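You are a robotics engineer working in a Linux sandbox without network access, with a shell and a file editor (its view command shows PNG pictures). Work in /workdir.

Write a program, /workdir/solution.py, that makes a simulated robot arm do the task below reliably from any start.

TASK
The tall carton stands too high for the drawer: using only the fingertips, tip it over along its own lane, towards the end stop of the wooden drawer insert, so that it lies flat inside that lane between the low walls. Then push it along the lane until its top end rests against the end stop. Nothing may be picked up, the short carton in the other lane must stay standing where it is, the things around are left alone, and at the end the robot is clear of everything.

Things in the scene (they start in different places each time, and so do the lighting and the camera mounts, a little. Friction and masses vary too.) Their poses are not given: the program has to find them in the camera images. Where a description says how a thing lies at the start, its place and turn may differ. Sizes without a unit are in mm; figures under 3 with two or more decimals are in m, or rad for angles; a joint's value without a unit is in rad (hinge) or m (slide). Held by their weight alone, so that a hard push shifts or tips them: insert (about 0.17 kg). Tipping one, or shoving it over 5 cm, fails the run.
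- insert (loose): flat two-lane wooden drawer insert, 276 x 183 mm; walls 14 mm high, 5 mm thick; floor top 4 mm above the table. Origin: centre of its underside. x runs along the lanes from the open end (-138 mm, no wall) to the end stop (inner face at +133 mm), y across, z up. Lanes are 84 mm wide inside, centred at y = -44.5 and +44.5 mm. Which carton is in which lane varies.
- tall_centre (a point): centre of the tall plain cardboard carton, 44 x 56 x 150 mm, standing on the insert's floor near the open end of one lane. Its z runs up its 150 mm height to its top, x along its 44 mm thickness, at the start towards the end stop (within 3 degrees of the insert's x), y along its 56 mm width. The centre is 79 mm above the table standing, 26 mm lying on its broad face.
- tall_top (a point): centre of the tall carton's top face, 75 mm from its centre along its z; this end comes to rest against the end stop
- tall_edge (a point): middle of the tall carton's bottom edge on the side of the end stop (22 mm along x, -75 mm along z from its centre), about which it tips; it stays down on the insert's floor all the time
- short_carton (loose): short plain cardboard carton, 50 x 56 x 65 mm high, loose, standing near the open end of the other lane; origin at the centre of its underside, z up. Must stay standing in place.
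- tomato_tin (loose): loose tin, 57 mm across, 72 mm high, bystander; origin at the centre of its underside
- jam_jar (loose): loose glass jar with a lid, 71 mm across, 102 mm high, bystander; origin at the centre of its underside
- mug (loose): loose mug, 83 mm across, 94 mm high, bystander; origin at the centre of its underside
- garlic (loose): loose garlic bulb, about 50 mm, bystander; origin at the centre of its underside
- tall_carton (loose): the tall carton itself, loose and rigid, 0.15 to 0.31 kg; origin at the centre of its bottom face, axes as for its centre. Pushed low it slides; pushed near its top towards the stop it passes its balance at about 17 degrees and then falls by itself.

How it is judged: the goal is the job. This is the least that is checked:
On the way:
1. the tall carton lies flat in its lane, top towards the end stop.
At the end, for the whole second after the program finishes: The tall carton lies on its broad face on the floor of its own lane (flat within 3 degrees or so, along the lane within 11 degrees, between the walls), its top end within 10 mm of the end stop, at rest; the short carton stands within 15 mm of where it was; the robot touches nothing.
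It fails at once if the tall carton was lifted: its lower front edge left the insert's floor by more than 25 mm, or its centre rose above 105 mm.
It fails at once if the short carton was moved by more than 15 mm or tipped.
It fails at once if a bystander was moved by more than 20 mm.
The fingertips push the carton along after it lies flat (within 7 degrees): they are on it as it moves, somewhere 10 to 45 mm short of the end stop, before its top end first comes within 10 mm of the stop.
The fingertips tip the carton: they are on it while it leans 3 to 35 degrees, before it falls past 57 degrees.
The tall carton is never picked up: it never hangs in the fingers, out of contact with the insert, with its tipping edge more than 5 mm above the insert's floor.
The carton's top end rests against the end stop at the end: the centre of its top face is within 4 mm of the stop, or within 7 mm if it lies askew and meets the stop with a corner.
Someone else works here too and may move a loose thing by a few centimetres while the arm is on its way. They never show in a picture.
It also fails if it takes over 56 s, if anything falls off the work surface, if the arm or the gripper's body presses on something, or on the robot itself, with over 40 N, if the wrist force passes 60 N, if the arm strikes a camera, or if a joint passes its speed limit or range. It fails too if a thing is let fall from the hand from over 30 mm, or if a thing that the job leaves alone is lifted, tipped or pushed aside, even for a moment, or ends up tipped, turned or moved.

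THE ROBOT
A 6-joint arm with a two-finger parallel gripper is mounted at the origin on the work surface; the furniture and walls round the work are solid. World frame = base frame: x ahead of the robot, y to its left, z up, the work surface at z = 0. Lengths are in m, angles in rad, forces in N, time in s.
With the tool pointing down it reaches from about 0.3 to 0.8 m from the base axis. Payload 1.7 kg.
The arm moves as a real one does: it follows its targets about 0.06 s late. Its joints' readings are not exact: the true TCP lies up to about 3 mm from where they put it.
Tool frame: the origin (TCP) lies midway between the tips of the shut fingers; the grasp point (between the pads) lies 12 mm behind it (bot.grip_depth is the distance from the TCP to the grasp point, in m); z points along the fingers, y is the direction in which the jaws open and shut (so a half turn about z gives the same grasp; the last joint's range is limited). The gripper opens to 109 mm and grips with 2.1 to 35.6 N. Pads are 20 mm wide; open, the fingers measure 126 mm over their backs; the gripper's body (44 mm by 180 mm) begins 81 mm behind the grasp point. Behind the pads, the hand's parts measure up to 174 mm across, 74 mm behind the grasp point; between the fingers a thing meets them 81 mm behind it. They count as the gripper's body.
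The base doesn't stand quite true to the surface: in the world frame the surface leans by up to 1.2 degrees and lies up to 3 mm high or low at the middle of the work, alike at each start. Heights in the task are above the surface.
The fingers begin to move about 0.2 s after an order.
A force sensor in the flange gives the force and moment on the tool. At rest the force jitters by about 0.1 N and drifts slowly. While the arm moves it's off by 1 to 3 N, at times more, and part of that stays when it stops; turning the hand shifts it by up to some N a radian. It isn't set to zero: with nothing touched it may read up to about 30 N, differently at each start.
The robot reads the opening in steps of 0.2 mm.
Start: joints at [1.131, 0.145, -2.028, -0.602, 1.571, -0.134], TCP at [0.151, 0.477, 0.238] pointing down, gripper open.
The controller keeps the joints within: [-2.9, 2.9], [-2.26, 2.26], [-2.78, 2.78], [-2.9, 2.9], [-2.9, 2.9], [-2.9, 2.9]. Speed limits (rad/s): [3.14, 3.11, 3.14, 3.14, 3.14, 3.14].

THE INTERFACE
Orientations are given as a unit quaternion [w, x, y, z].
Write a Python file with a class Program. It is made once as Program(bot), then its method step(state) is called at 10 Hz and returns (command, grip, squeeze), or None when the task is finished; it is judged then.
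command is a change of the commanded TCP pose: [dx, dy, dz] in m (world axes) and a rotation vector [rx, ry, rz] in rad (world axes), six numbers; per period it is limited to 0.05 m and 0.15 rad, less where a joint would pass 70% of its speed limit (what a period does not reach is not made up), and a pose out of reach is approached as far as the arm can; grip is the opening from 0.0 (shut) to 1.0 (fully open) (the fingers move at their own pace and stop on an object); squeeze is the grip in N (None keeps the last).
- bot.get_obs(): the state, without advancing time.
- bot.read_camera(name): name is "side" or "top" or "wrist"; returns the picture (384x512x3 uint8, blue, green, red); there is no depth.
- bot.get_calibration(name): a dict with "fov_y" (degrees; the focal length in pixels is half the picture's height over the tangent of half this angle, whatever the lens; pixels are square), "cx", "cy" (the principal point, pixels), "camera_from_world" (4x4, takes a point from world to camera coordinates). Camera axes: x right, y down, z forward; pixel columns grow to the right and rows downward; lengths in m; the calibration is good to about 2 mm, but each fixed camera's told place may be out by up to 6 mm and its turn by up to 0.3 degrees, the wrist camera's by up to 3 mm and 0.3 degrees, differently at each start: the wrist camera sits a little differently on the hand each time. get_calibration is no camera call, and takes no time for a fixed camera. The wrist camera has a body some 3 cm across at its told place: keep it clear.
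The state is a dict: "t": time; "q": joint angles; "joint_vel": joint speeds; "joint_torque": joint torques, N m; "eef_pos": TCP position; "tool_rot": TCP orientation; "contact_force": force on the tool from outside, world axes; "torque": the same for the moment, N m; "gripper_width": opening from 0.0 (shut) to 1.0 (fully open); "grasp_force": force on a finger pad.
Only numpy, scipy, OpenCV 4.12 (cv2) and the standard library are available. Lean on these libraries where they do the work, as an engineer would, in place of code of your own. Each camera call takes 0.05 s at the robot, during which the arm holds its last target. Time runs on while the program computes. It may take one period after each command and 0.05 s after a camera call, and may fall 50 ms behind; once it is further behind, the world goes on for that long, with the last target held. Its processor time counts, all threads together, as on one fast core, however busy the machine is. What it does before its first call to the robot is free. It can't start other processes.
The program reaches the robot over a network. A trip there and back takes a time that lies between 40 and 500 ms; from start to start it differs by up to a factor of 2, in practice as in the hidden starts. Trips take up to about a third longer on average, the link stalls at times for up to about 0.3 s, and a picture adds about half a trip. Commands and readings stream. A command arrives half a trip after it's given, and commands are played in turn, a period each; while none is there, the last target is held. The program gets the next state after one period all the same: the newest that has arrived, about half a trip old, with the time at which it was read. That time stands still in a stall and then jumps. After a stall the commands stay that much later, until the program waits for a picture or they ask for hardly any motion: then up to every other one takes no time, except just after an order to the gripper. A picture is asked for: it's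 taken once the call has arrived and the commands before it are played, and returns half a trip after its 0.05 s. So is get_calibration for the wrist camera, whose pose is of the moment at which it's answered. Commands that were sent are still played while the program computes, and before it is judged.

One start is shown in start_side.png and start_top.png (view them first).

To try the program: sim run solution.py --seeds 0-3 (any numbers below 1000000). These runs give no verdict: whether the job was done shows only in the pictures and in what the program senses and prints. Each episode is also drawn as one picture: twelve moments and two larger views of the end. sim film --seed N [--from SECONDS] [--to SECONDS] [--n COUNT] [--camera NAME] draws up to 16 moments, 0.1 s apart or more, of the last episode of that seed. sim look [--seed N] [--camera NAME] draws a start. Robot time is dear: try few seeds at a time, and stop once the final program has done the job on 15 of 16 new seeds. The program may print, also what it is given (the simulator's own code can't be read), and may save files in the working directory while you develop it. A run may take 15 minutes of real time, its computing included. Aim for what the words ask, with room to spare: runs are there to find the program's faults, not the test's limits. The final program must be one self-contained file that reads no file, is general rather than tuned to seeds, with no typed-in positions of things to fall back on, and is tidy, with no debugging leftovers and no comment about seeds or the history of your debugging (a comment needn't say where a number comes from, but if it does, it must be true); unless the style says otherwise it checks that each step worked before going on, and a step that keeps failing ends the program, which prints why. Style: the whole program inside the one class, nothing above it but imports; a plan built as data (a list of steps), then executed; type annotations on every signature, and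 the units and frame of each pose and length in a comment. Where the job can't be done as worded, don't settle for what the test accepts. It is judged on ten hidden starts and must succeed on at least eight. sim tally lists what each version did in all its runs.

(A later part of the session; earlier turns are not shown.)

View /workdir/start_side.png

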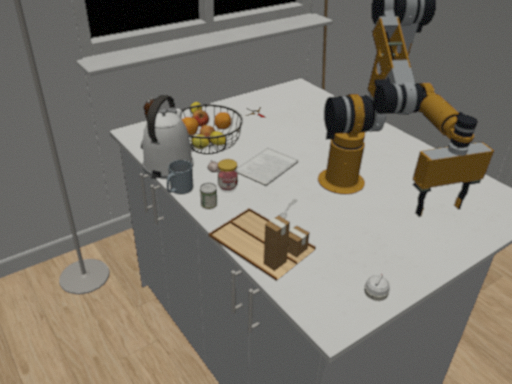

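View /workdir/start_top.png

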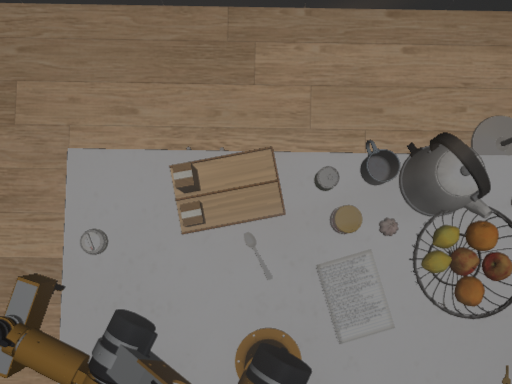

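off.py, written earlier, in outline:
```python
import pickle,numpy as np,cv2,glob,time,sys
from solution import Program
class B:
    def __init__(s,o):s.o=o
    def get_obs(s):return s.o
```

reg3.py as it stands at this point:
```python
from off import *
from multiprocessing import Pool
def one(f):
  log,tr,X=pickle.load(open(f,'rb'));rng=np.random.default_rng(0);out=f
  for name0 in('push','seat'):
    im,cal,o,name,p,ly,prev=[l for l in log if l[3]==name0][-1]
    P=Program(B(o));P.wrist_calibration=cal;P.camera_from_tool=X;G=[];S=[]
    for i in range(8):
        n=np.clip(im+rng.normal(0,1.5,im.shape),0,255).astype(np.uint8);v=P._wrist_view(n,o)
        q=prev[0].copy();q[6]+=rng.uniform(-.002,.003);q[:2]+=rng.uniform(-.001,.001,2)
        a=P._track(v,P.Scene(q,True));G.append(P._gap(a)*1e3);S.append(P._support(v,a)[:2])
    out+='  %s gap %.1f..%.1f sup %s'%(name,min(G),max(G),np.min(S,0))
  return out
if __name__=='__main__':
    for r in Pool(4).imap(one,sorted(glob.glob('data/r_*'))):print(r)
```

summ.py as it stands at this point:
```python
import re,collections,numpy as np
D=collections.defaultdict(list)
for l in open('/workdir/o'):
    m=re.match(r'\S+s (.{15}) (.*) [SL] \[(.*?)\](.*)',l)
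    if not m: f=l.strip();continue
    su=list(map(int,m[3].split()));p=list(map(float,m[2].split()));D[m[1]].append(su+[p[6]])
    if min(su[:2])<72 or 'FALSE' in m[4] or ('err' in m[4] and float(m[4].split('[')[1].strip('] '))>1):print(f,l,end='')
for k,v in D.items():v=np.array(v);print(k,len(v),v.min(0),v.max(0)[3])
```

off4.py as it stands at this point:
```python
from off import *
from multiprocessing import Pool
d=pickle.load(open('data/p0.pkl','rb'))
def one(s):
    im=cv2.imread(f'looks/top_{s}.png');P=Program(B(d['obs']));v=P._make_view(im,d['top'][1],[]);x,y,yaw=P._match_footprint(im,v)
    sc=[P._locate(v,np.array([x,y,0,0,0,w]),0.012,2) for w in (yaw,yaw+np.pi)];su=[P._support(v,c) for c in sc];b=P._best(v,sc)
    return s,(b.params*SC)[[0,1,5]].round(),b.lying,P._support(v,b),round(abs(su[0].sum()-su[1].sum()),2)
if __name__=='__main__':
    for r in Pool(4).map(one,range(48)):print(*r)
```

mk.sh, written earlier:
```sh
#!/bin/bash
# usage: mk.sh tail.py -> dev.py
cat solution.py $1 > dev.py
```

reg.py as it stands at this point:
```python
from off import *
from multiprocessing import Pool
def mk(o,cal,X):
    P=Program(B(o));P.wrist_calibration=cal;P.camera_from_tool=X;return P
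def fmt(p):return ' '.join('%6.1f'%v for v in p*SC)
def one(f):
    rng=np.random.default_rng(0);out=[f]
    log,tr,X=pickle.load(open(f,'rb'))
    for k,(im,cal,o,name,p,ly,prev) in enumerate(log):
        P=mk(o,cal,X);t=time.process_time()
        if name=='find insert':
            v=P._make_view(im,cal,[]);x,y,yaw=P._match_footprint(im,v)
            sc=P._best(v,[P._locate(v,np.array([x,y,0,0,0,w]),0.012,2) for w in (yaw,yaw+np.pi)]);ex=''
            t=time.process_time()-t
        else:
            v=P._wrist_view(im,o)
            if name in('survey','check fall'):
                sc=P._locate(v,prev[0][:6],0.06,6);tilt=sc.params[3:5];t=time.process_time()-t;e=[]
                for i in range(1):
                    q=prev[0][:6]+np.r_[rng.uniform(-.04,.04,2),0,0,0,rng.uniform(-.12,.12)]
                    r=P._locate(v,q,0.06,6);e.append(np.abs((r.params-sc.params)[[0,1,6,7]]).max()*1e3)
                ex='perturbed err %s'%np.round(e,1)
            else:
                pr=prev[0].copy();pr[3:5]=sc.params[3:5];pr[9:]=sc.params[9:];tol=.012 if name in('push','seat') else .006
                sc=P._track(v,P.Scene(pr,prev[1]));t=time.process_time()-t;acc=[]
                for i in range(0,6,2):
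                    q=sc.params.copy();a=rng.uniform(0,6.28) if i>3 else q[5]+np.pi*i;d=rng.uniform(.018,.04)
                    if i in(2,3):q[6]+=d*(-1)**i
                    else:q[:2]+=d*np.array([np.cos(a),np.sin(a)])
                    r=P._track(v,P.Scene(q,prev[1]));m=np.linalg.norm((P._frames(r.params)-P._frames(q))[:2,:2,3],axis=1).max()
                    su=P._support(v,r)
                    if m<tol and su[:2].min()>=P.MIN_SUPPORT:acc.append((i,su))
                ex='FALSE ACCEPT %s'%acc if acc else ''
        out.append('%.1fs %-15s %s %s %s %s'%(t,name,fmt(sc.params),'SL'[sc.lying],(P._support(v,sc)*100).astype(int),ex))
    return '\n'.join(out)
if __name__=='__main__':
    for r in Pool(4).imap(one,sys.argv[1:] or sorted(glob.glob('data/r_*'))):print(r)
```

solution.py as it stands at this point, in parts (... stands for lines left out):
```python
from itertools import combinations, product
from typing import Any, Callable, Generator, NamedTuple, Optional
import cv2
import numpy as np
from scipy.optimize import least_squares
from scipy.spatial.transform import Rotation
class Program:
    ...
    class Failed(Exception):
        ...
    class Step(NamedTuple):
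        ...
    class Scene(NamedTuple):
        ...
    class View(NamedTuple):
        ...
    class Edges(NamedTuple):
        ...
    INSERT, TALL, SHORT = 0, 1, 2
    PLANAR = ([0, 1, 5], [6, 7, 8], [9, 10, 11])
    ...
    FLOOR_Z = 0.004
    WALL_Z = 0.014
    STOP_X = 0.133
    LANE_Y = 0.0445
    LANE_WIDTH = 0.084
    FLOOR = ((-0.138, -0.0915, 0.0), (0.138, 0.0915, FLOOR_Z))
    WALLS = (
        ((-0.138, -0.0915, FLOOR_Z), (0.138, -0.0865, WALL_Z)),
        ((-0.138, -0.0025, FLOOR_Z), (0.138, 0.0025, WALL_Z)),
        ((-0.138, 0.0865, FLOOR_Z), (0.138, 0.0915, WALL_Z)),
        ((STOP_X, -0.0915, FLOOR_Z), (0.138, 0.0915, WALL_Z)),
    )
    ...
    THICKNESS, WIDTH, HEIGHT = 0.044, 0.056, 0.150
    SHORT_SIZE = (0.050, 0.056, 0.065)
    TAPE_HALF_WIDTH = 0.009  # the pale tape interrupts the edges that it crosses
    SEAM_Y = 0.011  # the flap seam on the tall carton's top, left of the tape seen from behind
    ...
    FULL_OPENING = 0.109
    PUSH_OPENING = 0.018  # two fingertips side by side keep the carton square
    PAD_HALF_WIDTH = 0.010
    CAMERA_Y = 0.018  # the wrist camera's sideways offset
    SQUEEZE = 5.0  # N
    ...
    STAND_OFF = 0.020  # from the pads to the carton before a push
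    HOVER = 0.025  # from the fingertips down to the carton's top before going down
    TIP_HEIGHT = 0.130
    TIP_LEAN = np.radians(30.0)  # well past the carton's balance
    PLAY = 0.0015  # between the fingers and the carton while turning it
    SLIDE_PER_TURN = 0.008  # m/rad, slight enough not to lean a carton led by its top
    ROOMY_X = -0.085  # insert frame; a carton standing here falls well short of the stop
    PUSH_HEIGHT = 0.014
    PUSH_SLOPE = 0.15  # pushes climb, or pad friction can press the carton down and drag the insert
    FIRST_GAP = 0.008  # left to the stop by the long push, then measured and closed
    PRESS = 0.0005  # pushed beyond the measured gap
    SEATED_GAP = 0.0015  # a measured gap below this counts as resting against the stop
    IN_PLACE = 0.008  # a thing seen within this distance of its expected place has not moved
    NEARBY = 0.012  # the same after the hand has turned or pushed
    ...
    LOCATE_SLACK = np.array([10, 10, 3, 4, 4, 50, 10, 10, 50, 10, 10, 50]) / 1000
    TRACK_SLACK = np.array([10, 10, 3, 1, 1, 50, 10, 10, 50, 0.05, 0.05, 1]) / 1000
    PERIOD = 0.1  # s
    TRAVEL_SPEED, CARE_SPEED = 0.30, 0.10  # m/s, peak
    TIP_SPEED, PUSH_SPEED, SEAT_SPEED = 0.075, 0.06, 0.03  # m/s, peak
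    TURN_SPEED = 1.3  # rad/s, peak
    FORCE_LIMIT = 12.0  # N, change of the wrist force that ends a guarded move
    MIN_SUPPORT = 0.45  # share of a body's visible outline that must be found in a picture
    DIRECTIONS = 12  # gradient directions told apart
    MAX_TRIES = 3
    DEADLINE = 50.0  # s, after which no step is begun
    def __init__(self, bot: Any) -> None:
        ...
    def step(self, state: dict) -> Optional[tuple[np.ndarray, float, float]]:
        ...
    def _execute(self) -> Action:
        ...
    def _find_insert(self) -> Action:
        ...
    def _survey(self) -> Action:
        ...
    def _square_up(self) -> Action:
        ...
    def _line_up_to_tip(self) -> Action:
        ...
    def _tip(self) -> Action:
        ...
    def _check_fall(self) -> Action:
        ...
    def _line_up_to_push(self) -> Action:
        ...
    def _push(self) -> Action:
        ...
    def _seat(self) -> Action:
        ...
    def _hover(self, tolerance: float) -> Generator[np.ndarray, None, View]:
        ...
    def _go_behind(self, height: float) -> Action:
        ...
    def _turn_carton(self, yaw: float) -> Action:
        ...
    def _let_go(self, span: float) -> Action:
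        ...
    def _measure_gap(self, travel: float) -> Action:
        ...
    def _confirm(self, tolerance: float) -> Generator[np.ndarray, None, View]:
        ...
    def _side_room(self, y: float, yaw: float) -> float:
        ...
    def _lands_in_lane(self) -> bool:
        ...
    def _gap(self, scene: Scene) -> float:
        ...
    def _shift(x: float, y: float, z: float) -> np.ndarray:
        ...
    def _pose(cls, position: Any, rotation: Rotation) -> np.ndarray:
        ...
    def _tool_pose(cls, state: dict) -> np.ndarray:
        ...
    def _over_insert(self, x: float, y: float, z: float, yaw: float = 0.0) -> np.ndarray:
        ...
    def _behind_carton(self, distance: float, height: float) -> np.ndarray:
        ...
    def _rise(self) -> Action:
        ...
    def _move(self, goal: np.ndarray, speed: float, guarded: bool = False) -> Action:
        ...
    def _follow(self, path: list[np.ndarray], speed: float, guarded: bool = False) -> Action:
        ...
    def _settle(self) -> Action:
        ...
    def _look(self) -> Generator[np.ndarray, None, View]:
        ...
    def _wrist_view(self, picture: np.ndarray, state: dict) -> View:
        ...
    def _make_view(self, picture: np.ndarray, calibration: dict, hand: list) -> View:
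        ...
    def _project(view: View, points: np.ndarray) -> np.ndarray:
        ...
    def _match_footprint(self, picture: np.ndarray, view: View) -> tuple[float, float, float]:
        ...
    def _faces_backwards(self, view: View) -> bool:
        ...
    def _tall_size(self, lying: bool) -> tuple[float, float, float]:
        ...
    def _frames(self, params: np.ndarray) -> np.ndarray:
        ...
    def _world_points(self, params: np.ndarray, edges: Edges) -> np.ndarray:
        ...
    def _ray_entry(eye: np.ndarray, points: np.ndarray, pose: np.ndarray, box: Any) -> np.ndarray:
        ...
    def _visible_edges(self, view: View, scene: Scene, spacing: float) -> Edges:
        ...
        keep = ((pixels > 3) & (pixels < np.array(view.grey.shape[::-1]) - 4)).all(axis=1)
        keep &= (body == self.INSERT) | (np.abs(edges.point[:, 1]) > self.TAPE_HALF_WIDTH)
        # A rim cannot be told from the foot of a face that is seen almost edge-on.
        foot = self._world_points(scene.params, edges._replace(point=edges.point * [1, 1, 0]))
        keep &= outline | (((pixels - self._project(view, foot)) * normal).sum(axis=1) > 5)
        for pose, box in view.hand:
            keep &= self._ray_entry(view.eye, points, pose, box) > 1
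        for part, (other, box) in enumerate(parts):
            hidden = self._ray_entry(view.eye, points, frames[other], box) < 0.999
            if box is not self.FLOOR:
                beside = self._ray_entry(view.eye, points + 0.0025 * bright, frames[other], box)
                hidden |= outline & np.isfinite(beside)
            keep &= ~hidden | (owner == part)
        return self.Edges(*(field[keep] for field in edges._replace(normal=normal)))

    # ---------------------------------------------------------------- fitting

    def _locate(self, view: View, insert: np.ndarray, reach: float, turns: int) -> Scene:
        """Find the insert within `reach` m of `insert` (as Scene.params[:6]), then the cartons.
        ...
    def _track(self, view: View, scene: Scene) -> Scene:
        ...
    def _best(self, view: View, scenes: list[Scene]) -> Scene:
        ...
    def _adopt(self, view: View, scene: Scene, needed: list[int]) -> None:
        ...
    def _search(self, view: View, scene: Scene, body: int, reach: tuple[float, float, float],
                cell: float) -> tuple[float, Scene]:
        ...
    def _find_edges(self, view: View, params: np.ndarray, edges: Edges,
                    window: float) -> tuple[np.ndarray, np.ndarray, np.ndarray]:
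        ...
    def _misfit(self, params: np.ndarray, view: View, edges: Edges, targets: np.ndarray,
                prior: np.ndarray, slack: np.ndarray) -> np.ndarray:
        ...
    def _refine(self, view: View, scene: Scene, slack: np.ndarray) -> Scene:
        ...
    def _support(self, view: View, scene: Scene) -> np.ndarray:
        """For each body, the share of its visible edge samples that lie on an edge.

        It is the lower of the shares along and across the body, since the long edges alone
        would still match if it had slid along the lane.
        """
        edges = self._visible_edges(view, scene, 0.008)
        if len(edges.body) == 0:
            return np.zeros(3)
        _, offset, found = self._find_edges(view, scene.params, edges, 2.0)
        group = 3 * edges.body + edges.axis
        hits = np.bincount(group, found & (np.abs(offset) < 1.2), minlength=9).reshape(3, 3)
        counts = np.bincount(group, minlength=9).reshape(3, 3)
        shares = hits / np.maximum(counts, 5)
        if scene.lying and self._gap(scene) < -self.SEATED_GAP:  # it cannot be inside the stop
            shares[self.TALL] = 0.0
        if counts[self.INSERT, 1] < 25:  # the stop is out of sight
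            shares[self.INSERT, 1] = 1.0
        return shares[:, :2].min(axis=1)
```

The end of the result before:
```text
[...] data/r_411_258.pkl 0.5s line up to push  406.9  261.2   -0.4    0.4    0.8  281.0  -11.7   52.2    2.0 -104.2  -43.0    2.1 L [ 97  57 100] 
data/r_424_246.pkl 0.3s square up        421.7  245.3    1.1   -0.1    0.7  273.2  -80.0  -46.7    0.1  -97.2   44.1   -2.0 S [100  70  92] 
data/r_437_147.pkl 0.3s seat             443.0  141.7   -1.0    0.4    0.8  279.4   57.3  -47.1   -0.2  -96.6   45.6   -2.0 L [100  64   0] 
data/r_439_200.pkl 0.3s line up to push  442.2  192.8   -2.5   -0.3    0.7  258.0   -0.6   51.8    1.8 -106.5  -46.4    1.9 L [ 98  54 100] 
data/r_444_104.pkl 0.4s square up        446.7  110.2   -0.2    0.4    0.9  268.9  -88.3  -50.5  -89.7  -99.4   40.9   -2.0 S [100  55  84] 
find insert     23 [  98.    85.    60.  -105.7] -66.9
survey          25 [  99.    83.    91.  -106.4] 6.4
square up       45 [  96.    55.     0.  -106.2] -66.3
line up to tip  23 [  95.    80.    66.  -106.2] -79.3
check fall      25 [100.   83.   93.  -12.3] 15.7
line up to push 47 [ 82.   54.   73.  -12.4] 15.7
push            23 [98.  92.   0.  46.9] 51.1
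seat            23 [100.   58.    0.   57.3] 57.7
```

```bash
cd /workdir; cat > show3.py <<'E'
from off import *
T=[]
for a in sys.argv[1:]:
    f,k,x,y=a.split(':');log,tr,X=pickle.load(open('data/r_%s.pkl'%f,'rb'));im,cal,o,name,p,ly,prev=log[int(k)];x=int(x);y=int(y)
    P=Program(B(o));P.wrist_calibration=cal;P.camera_from_tool=X;v=P._wrist_view(im,o);sc=P._track(v,P.Scene(*prev));print(P._support(v,sc))
    e=P._visible_edges(v,sc,0.008);px,off,fo=P._find_edges(v,sc.params,e,2.0)
    a=cv2.resize(cv2.convertScaleAbs(im,alpha=1.3),None,fx=2.5,fy=2.5,interpolation=cv2.INTER_CUBIC)
    for q,c,b,bd in zip(px,off,fo,e.body):
        if bd==1:cv2.circle(a,tuple(np.rint((q+.5)*2.5-.5).astype(int)),2,(0,255,0) if b and abs(c)<1.2 else (0,0,255),-1)
    T.append(a[int(2.5*y):int(2.5*y)+700,int(2.5*x):int(2.5*x)+650])
cv2.imwrite('m.png',np.vstack([np.hstack(T[i:i+3]) for i in range(0,len(T),3)]))
E
python3 show3.py 421_144:-1:190:80 403_227:-1:190:80 437_152:-1:190:80 439_200:6:80:0 444_104:3:80:90 424_246:4:80:0
```

View /workdir/m.png

```text
[1.   0.33 0.  ]
[1.   0.58 0.  ]
[1. 1. 0.]
[0.94 0.52 1.  ]
[1.   0.93 1.  ]
[1.   0.7  0.93]
```

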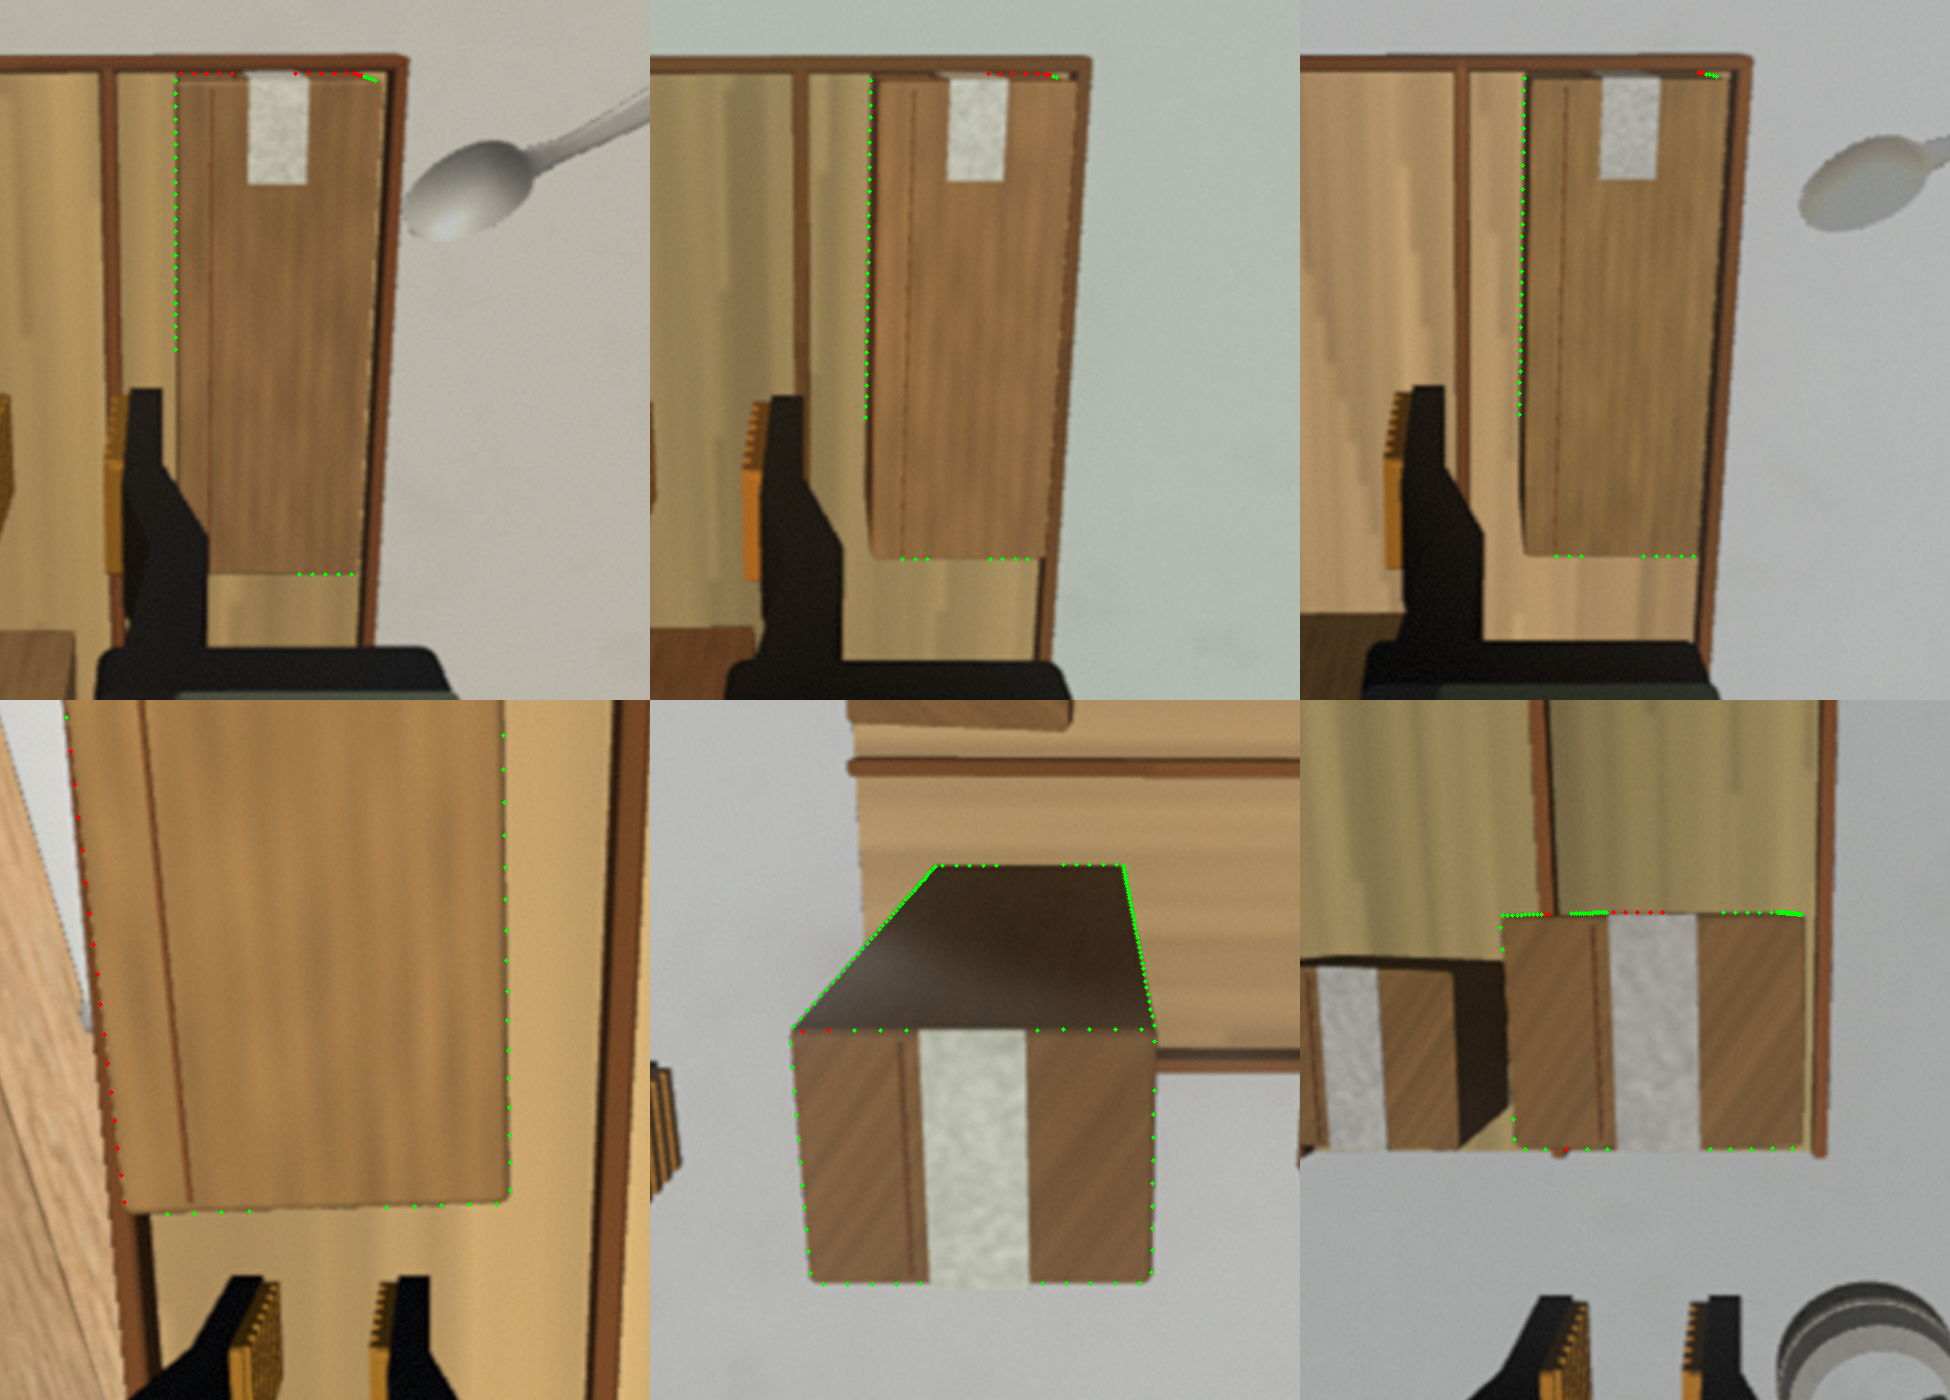

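```bash
cd /workdir; python3 - <<'E'
s=open('solution.py').read()
def rep(a,b):
    global s
    assert a in s,a
    s=s.replace(a,b)
rep('''        for part, (other, box) in enumerate(parts):
''','''        # An outline shows only if nothing dark is next to it; `aside` is about 1 px, m, world frame.
        aside = np.cross(tangent, points - view.eye)
        aside *= np.sign((aside * bright).sum(axis=1, keepdims=True)) * (
            np.linalg.norm(points - view.eye, axis=1, keepdims=True) / view.focal
            / (np.linalg.norm(aside, axis=1, keepdims=True) + 1e-12))
        for part, (other, box) in enumerate(parts):
''')
rep('''            if box is not self.FLOOR:
                beside = self._ray_entry(view.eye, points + 0.0025 * bright, frames[other], box)
                hidden |= outline & np.isfinite(beside)
''','''            for step in () if box is self.FLOOR else (0.5, 2.5):  # px
                beside = self._ray_entry(view.eye, points + step * aside, frames[other], box)
                hidden |= outline & np.isfinite(beside)
''')
rep("# An outline shows only if nothing dark is next to it; `aside` is about 1 px, m, world frame.","# An outline shows only with nothing dark next to it. `aside` spans 1 px; m, world frame.")
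rep("self._find_edges(view, scene.params, edges, 2.0)\n        group","self._find_edges(view, scene.params, edges, 3.0)\n        group")
rep("np.abs(offset) < 1.2","np.abs(offset) < 1.8")
open('solution.py','w').write(s)
E
export OMP_NUM_THREADS=1 OPENBLAS_NUM_THREADS=1; python3 reg3.py; sed -i 's/range(0,6,2)/range(6)/' reg.py; python3 reg.py > o; python3 summ.py; python3 off4.py | awk '{print $NF}' | sort -n | head -3;  python3 off4.py | awk '$4<255||$4>286||$5!="False"'
```

```text
data/r_344_255.pkl  push gap 10.3..10.4 sup [1.   0.96]  seat gap 0.3..0.4 sup [1. 1.]
data/r_353_249.pkl  push gap 9.4..9.4 sup [1.   0.96]  seat gap 0.4..0.4 sup [1. 1.]
data/r_355_236.pkl  push gap 10.4..10.4 sup [1.   0.96]  seat gap 0.3..0.3 sup [1. 1.]
data/r_356_247.pkl  push gap 10.8..10.8 sup [1.   0.96]  seat gap 0.3..0.3 sup [1. 1.]
data/r_361_219.pkl  push gap 10.7..10.8 sup [1. 1.]  seat gap 0.4..0.4 sup [1. 1.]
data/r_367_242.pkl  push gap 9.2..9.2 sup [1.   0.96]  seat gap 0.1..0.2 sup [1. 1.]
data/r_376_238.pkl  push gap 9.9..10.5 sup [1.   0.96]  seat gap 0.2..0.3 sup [1. 1.]
data/r_397_261.pkl  push gap 10.7..10.8 sup [1. 1.]  seat gap 0.4..0.4 sup [1.  0.9]
data/r_403_227.pkl  push gap 10.9..10.9 sup [1. 1.]  seat gap 0.6..0.6 sup [1. 1.]
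data/r_403_255.pkl  push gap 8.5..8.5 sup [1.   0.96]  seat gap 0.3..0.3 sup [1. 1.]
data/r_411_258.pkl  push gap 10.8..11.5 sup [1. 1.]  seat gap 0.4..0.4 sup [1. 1.]
data/r_413_243.pkl  push gap 8.0..8.1 sup [1. 1.]  seat gap 0.1..0.2 sup [1. 1.]
data/r_413_259.pkl  push gap 10.4..10.4 sup [1.   0.96]  seat gap 0.1..0.3 sup [1. 1.]
data/r_417_159.pkl  push gap 11.1..11.1 sup [1.   0.96]  seat gap -0.1..-0.1 sup [1. 1.]
data/r_419_231.pkl  push gap 9.3..9.3 sup [1.   0.96]  seat gap 0.0..0.2 sup [1. 1.]
data/r_421_144.pkl  push gap 8.5..8.6 sup [1.   0.84]  seat gap 0.8..0.9 sup [1. 1.]
data/r_424_246.pkl  push gap 10.5..10.6 sup [1. 1.]  seat gap 0.3..0.4 sup [1. 1.]
data/r_426_216.pkl  push gap 8.0..8.0 sup [1.   0.93]  seat gap -0.1..0.1 sup [1.  0.8]
data/r_437_147.pkl  push gap 10.1..10.2 sup [1.   0.96]  seat gap 0.5..0.5 sup [1. 1.]
data/r_437_152.pkl  push gap 8.5..8.6 sup [1.   0.96]  seat gap 0.6..0.7 sup [1. 1.]
data/r_439_200.pkl  push gap 6.9..6.9 sup [1. 1.]  seat gap 0.2..0.2 sup [1. 1.]
data/r_444_104.pkl  push gap 7.8..7.8 sup [1.   0.97]  seat gap 0.3..0.4 sup [1. 1.]
data/r_448_113.pkl  push gap 7.9..8.0 sup [1.   0.96]  seat gap 0.5..0.6 sup [1. 1.]
data/r_361_219.pkl 1.4s survey           367.5  221.0    1.4   -0.1    1.0  264.1    6.5   41.6   -0.4 -104.0  -48.6    1.3 L [100 100 100] perturbed err [52.6]
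find insert     23 [  98.    85.    85.  -105.6] -66.9
survey          25 [ 100.    93.    91.  -106.4] 6.5
square up       45 [  98.    73.     0.  -106.2] -66.3
line up to tip  23 [ 100.    80.    85.  -106.2] -79.3
check fall      25 [100.   90.   93.  -12.3] 15.7
line up to push 47 [ 98.   97.   92.  -12.4] 15.7
push            23 [100.   92.    0.   46.8] 51.1
seat            23 [100.   80.    0.   57.3] 58.1
0.81
1.06
1.07
```

```bash
cd /workdir; awk 'length>100{print FILENAME": "FNR}' solution.py; sim run solution.py --seeds 7000-7007 | grep -v "printed"
```

```text
seed 7000: ran (26.65 s, 2.12 s of it while the program computed)
  peaks (forces smoothed over 0.04 s; joint_speed as a share of its limit): {'wrist_N': 2.33, 'joint_speed': 0.4}
    Done: the carton lies flat, measured 0.5 mm from the stop.
seed 7001: ran (32.57 s, 2.04 s of it while the program computed)
  peaks (forces smoothed over 0.04 s; joint_speed as a share of its limit): {'wrist_N': 2.51, 'joint_speed': 0.42}
    Done: the carton lies flat, measured 0.7 mm from the stop.
seed 7002: ran (25.82 s, 1.78 s of it while the program computed)
  peaks (forces smoothed over 0.04 s; joint_speed as a share of its limit): {'wrist_N': 1.76, 'joint_speed': 0.3}
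    Done: the carton lies flat, measured 0.3 mm from the stop.
seed 7003: ran (27.17 s, 1.82 s of it while the program computed)
  peaks (forces smoothed over 0.04 s; joint_speed as a share of its limit): {'wrist_N': 1.94, 'joint_speed': 0.37}
    Done: the carton lies flat, measured 0.3 mm from the stop.
seed 7004: ran (25.77 s, 1.66 s of it while the program computed)
  peaks (forces smoothed over 0.04 s; joint_speed as a share of its limit): {'wrist_N': 1.75, 'joint_speed': 0.29}
    Done: the carton lies flat, measured 0.3 mm from the stop.
seed 7005: ran (26.57 s, 1.82 s of it while the program computed)
  peaks (forces smoothed over 0.04 s; joint_speed as a share of its limit): {'wrist_N': 1.87, 'joint_speed': 0.39}
    Done: the carton lies flat, measured 0.5 mm from the stop.
seed 7006: ran (26.65 s, 1.97 s of it while the program computed)
  peaks (forces smoothed over 0.04 s; joint_speed as a share of its limit): {'wrist_N': 2.68, 'joint_speed': 0.37}
    Done: the carton lies flat, measured 0.4 mm from the stop.
seed 7007: ran (25.7 s, 1.59 s of it while the program computed)
  peaks (forces smoothed over 0.04 s; joint_speed as a share of its limit): {'wrist_N': 2.49, 'joint_speed': 0.32}
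    Done: the carton lies flat, measured 0.4 mm from the stop.
seed 7000 drawn, picture: /workdir/pics/film_60_7000.png
seed 7001 drawn, picture: /workdir/pics/film_60_7001.png
seed 7002 drawn, picture: /workdir/pics/film_60_7002.png
seed 7003 drawn, picture: /workdir/pics/film_60_7003.png
seed 7004 drawn, picture: /workdir/pics/film_60_7004.png
seed 7005 drawn, picture: /workdir/pics/film_60_7005.png
seed 7006 drawn, picture: /workdir/pics/film_60_7006.png
seed 7007 drawn, picture: /workdir/pics/film_60_7007.png
8 run
```

```bash
cd /workdir; sim run solution.py --seeds 7008-7015 | grep -v "printed"; python3 - <<'E'
import cv2,glob,numpy as np
T=[];U=[]
for s in range(7000,7016):
    a=cv2.imread(glob.glob(f'pics/film_*_{s}.png')[0]);w=a[740:1125,100:500].copy();cv2.putText(w,str(s),(5,25),0,.8,(0,0,255),2);T.append(w)
    U.append(cv2.resize(np.hstack([a[60:210,110:270],a[510:660,1010:1170]]),None,fx=1.5,fy=1.5,interpolation=cv2.INTER_CUBIC))
cv2.imwrite('m.png',np.vstack([np.hstack(T[i:i+4]) for i in range(0,16,4)]))
cv2.imwrite('m1.png',np.vstack([np.hstack(U[i:i+4]) for i in range(0,16,4)]))
E
sim tally | tail -8
```

View /workdir/m.png

View /workdir/m1.png

```text
seed 7008: ran (35.13 s, 2.06 s of it while the program computed)
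  peaks (forces smoothed over 0.04 s; joint_speed as a share of its limit): {'wrist_N': 1.83, 'joint_speed': 0.42}
    Done: the carton lies flat, measured 0.3 mm from the stop.
seed 7009: ran (26.65 s, 1.94 s of it while the program computed)
  peaks (forces smoothed over 0.04 s; joint_speed as a share of its limit): {'wrist_N': 1.84, 'joint_speed': 0.32}
    Done: the carton lies flat, measured 0.2 mm from the stop.
seed 7010: ran (25.9 s, 2.15 s of it while the program computed)
  peaks (forces smoothed over 0.04 s; joint_speed as a share of its limit): {'wrist_N': 1.83, 'joint_speed': 0.4}
    Done: the carton lies flat, measured 0.4 mm from the stop.
seed 7011: ran (25.57 s, 1.96 s of it while the program computed)
  peaks (forces smoothed over 0.04 s; joint_speed as a share of its limit): {'wrist_N': 1.71, 'joint_speed': 0.28}
    Done: the carton lies flat, measured 0.4 mm from the stop.
seed 7012: ran (26.1 s, 2.2 s of it while the program computed)
  peaks (forces smoothed over 0.04 s; joint_speed as a share of its limit): {'wrist_N': 2.44, 'joint_speed': 0.29}
    Done: the carton lies flat, measured 0.3 mm from the stop.
seed 7013: ran (26.62 s, 1.95 s of it while the program computed)
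  peaks (forces smoothed over 0.04 s; joint_speed as a share of its limit): {'wrist_N': 2.33, 'joint_speed': 0.31}
    Done: the carton lies flat, measured 0.2 mm from the stop.
seed 7014: ran (28.09 s, 2.07 s of it while the program computed)
  peaks (forces smoothed over 0.04 s; joint_speed as a share of its limit): {'wrist_N': 2.66, 'joint_speed': 0.34}
    Done: the carton lies flat, measured 0.5 mm from the stop.
seed 7015: ran (26.55 s, 2.02 s of it while the program computed)
  peaks (forces smoothed over 0.04 s; joint_speed as a share of its limit): {'wrist_N': 2.28, 'joint_speed': 0.31}
    Done: the carton lies flat, measured 0.3 mm from the stop.
seed 7008 drawn, picture: /workdir/pics/film_68_7008.png
seed 7009 drawn, picture: /workdir/pics/film_68_7009.png
seed 7010 drawn, picture: /workdir/pics/film_68_7010.png
seed 7011 drawn, picture: /workdir/pics/film_68_7011.png
seed 7012 drawn, picture: /workdir/pics/film_68_7012.png
seed 7013 drawn, picture: /workdir/pics/film_68_7013.png
seed 7014 drawn, picture: /workdir/pics/film_68_7014.png
seed 7015 drawn, picture: /workdir/pics/film_68_7015.png
8 run
version 6, dev.py: 10 runs, on seeds 25,42,100-107; peak wrist force 7 N, highest fall 1 mm, largest shift of a thing to be left alone 1 mm
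version 7, dev.py: 1 runs, on seeds 29; peak wrist force 3 N, highest fall 0 mm, largest shift of a thing to be left alone 1 mm
version 8, dev.py: 3 runs, on seeds 26,101,106; peak wrist force 8 N, highest fall 0 mm, largest shift of a thing to be left alone 1 mm
version 9, dev.py: 4 runs, on seeds 14,21,26,101; peak wrist force 4 N, highest fall 0 mm, largest shift of a thing to be left alone 1 mm
version 10, solution.py: 8 runs, on seeds 5000-5007; peak wrist force 7 N, highest fall 1 mm, largest shift of a thing to be left alone 1 mm
version 11, dev.py: 2 runs, on seeds 5003,5007; peak wrist force 7 N, highest fall 1 mm, largest shift of a thing to be left alone 8 mm
version 12, dev.py: 3 runs, on seeds 44,105,5007; peak wrist force 3 N, highest fall 1 mm, largest shift of a thing to be left alone 1 mm
version 13, solution.py as it stands: 16 runs, on seeds 7000-7015; peak wrist force 3 N, highest fall 1 mm, largest shift of a thing to be left alone 1 mm
```

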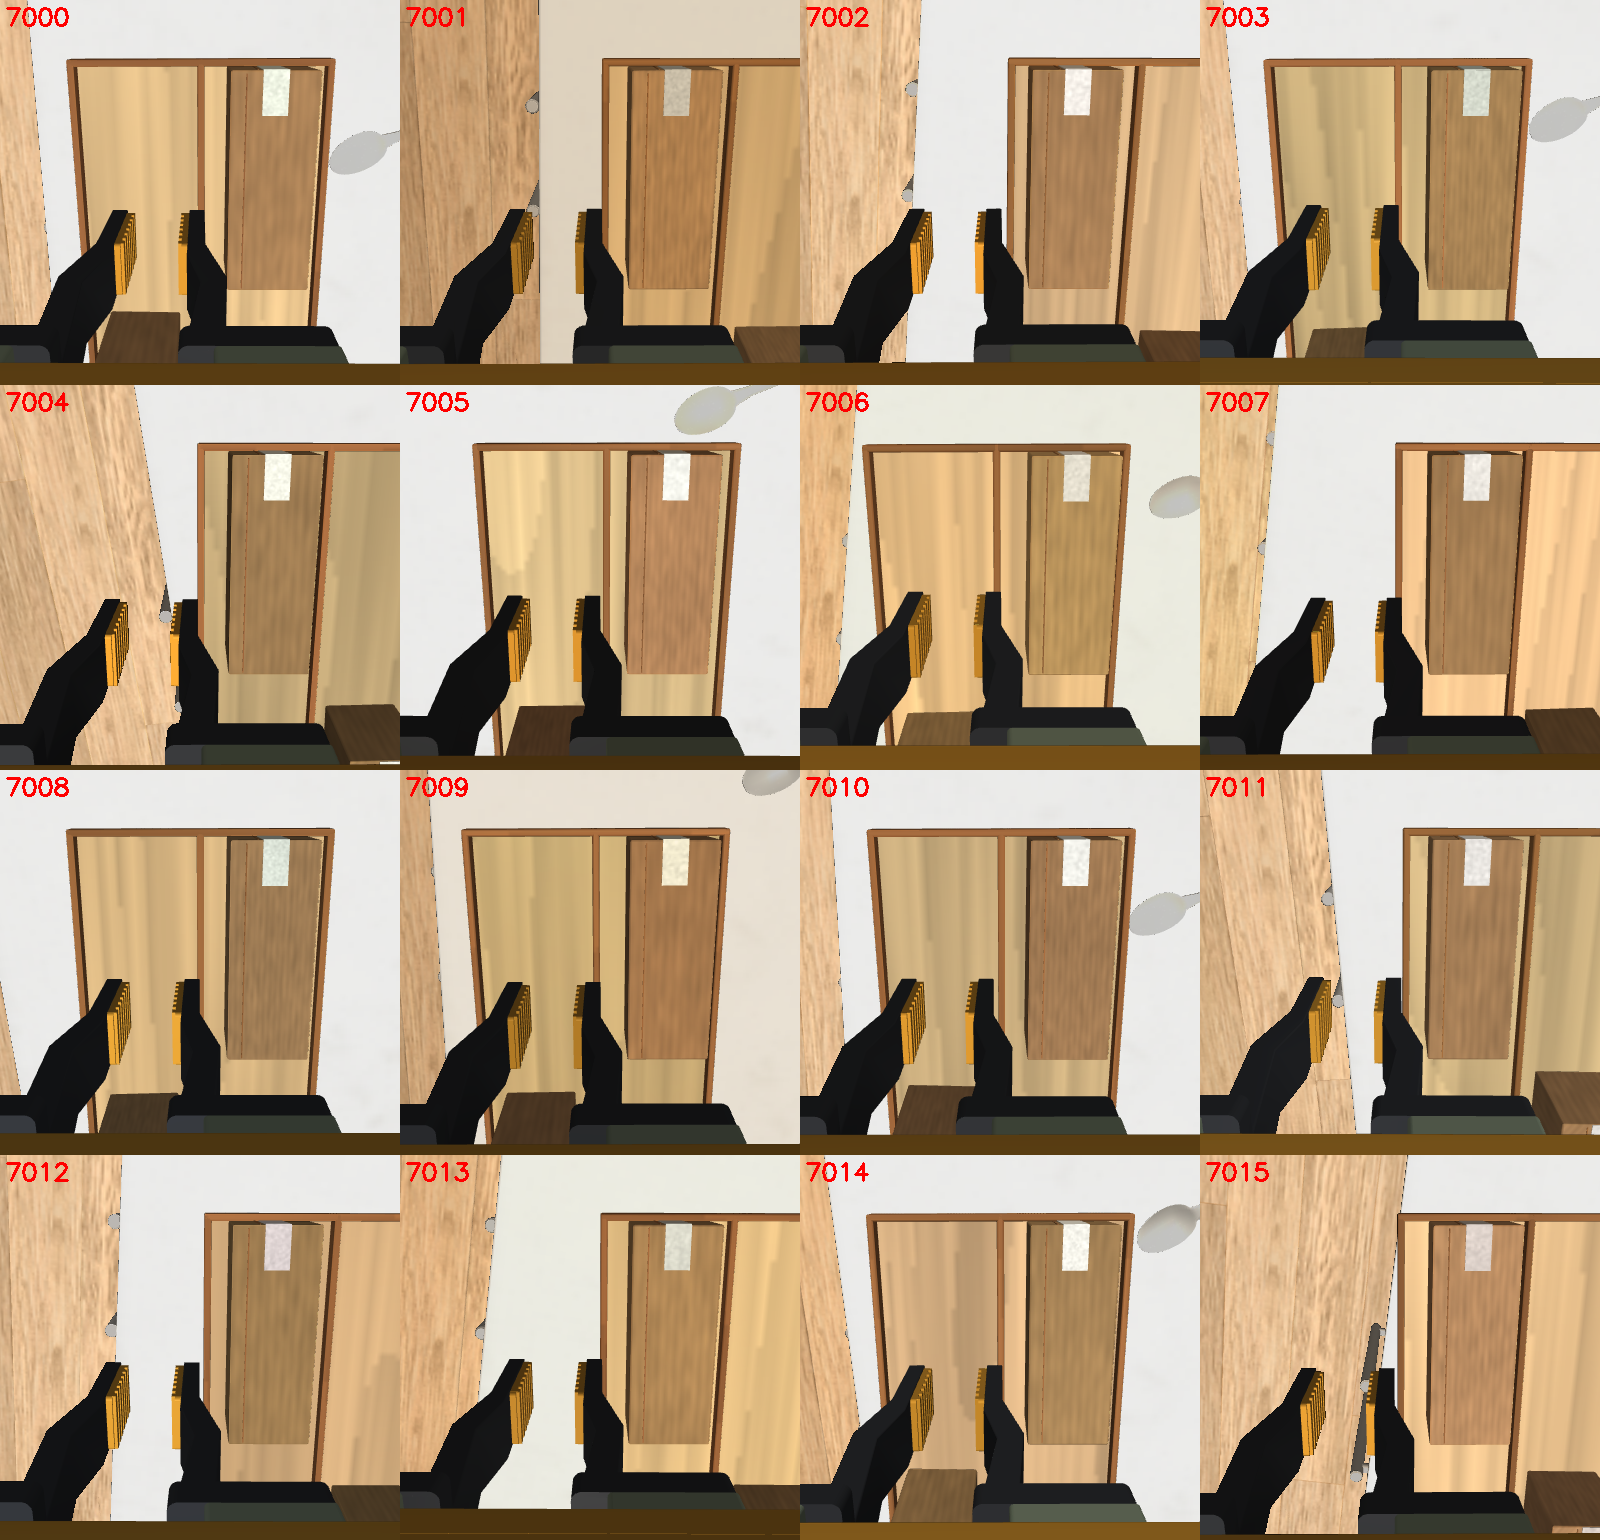

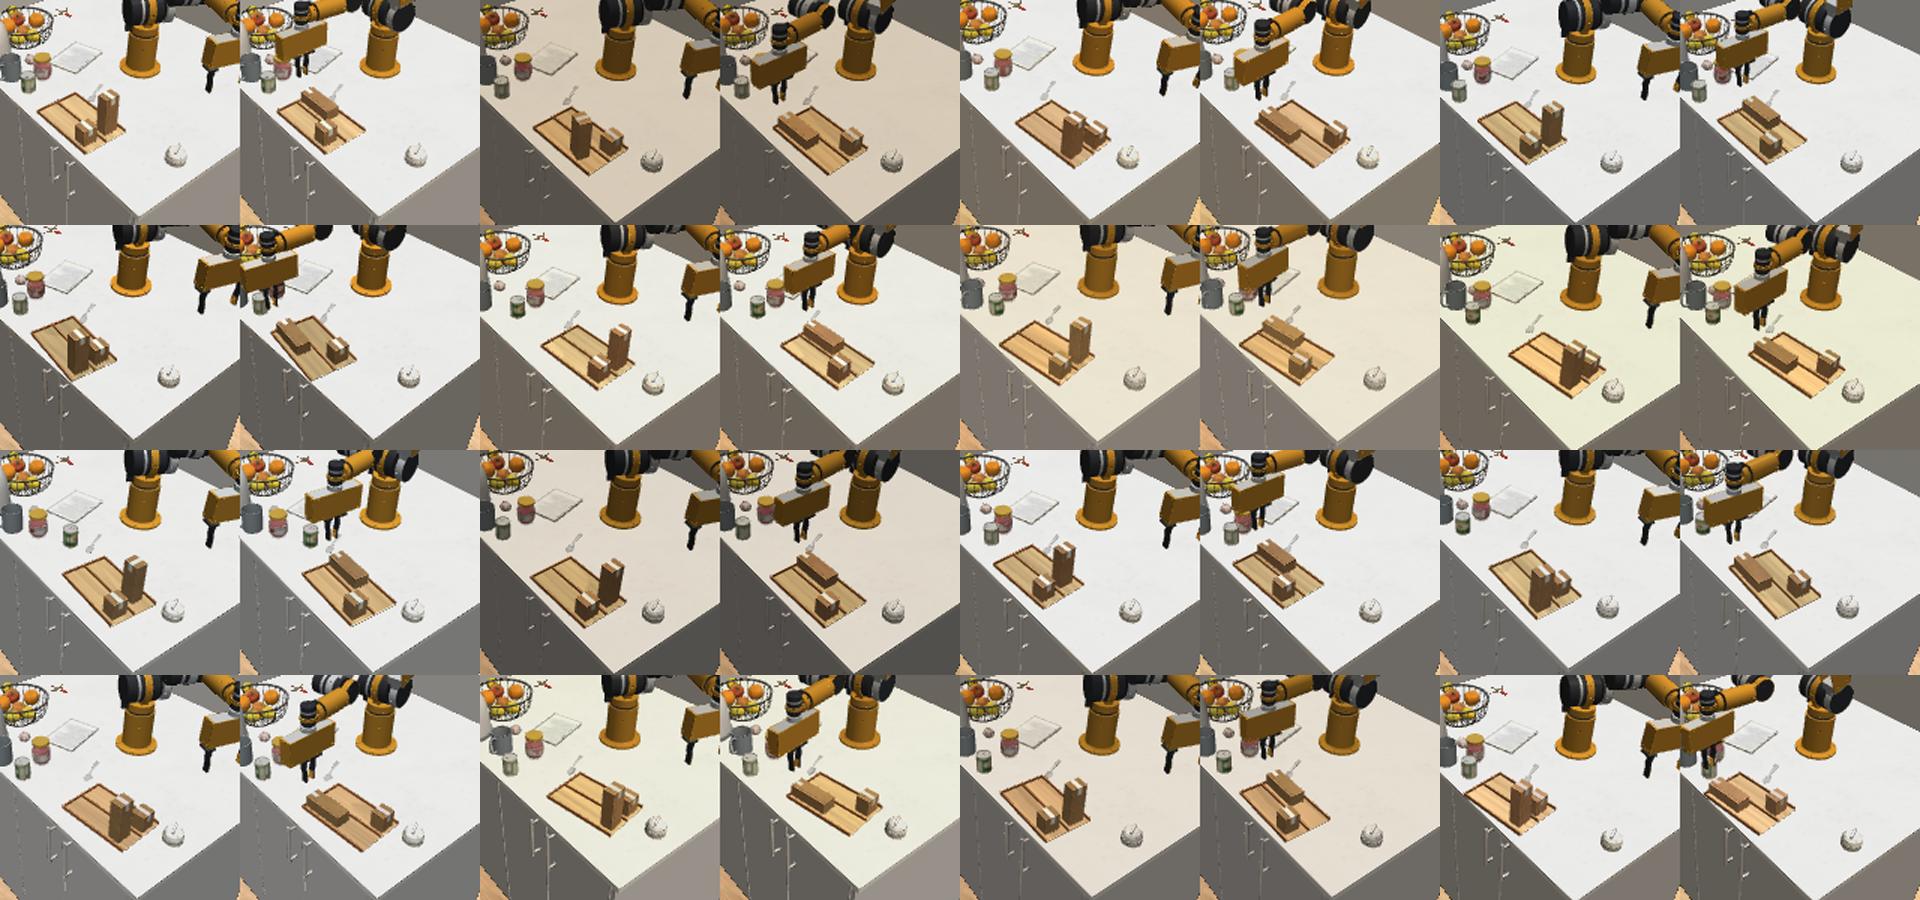

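```bash
cd /workdir; rm -rf a.py off*.py reg*.py show*.py summ.py push.py probe*.py t_*.py dev.py mk.sh o o2 keep.pkl m*.png pinch_version.txt data looks __pycache__; ls; sim tally
```

```text
pics
solution.py
start_side.png
start_top.png
versions 1-1: 1 runs
version 2, probe1.py: 5 runs, on seeds 1-5; peak wrist force 1 N, highest fall 0 mm, largest shift of a thing to be left alone 0 mm
version 3, dev.py: 7 runs, on seeds 20,25-26,29,36,38,42; peak wrist force 2 N, highest fall 0 mm, largest shift of a thing to be left alone 0 mm
version 4, dev.py: 2 runs, on seeds 0-1; peak wrist force 3 N, highest fall 0 mm, largest shift of a thing to be left alone 2 mm
version 5, dev.py: 6 runs, on seeds 20,26,28,36,38,44; peak wrist force 5 N, highest fall 1 mm, largest shift of a thing to be left alone 1 mm
version 6, dev.py: 10 runs, on seeds 25,42,100-107; peak wrist force 7 N, highest fall 1 mm, largest shift of a thing to be left alone 1 mm
version 7, dev.py: 1 runs, on seeds 29; peak wrist force 3 N, highest fall 0 mm, largest shift of a thing to be left alone 1 mm
version 8, dev.py: 3 runs, on seeds 26,101,106; peak wrist force 8 N, highest fall 0 mm, largest shift of a thing to be left alone 1 mm
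version 9, dev.py: 4 runs, on seeds 14,21,26,101; peak wrist force 4 N, highest fall 0 mm, largest shift of a thing to be left alone 1 mm
version 10, solution.py: 8 runs, on seeds 5000-5007; peak wrist force 7 N, highest fall 1 mm, largest shift of a thing to be left alone 1 mm
version 11, dev.py: 2 runs, on seeds 5003,5007; peak wrist force 7 N, highest fall 1 mm, largest shift of a thing to be left alone 8 mm
version 12, dev.py: 3 runs, on seeds 44,105,5007; peak wrist force 3 N, highest fall 1 mm, largest shift of a thing to be left alone 1 mm
version 13, solution.py as it stands: 16 runs, on seeds 7000-7015; peak wrist force 3 N, highest fall 1 mm, largest shift of a thing to be left alone 1 mm
```

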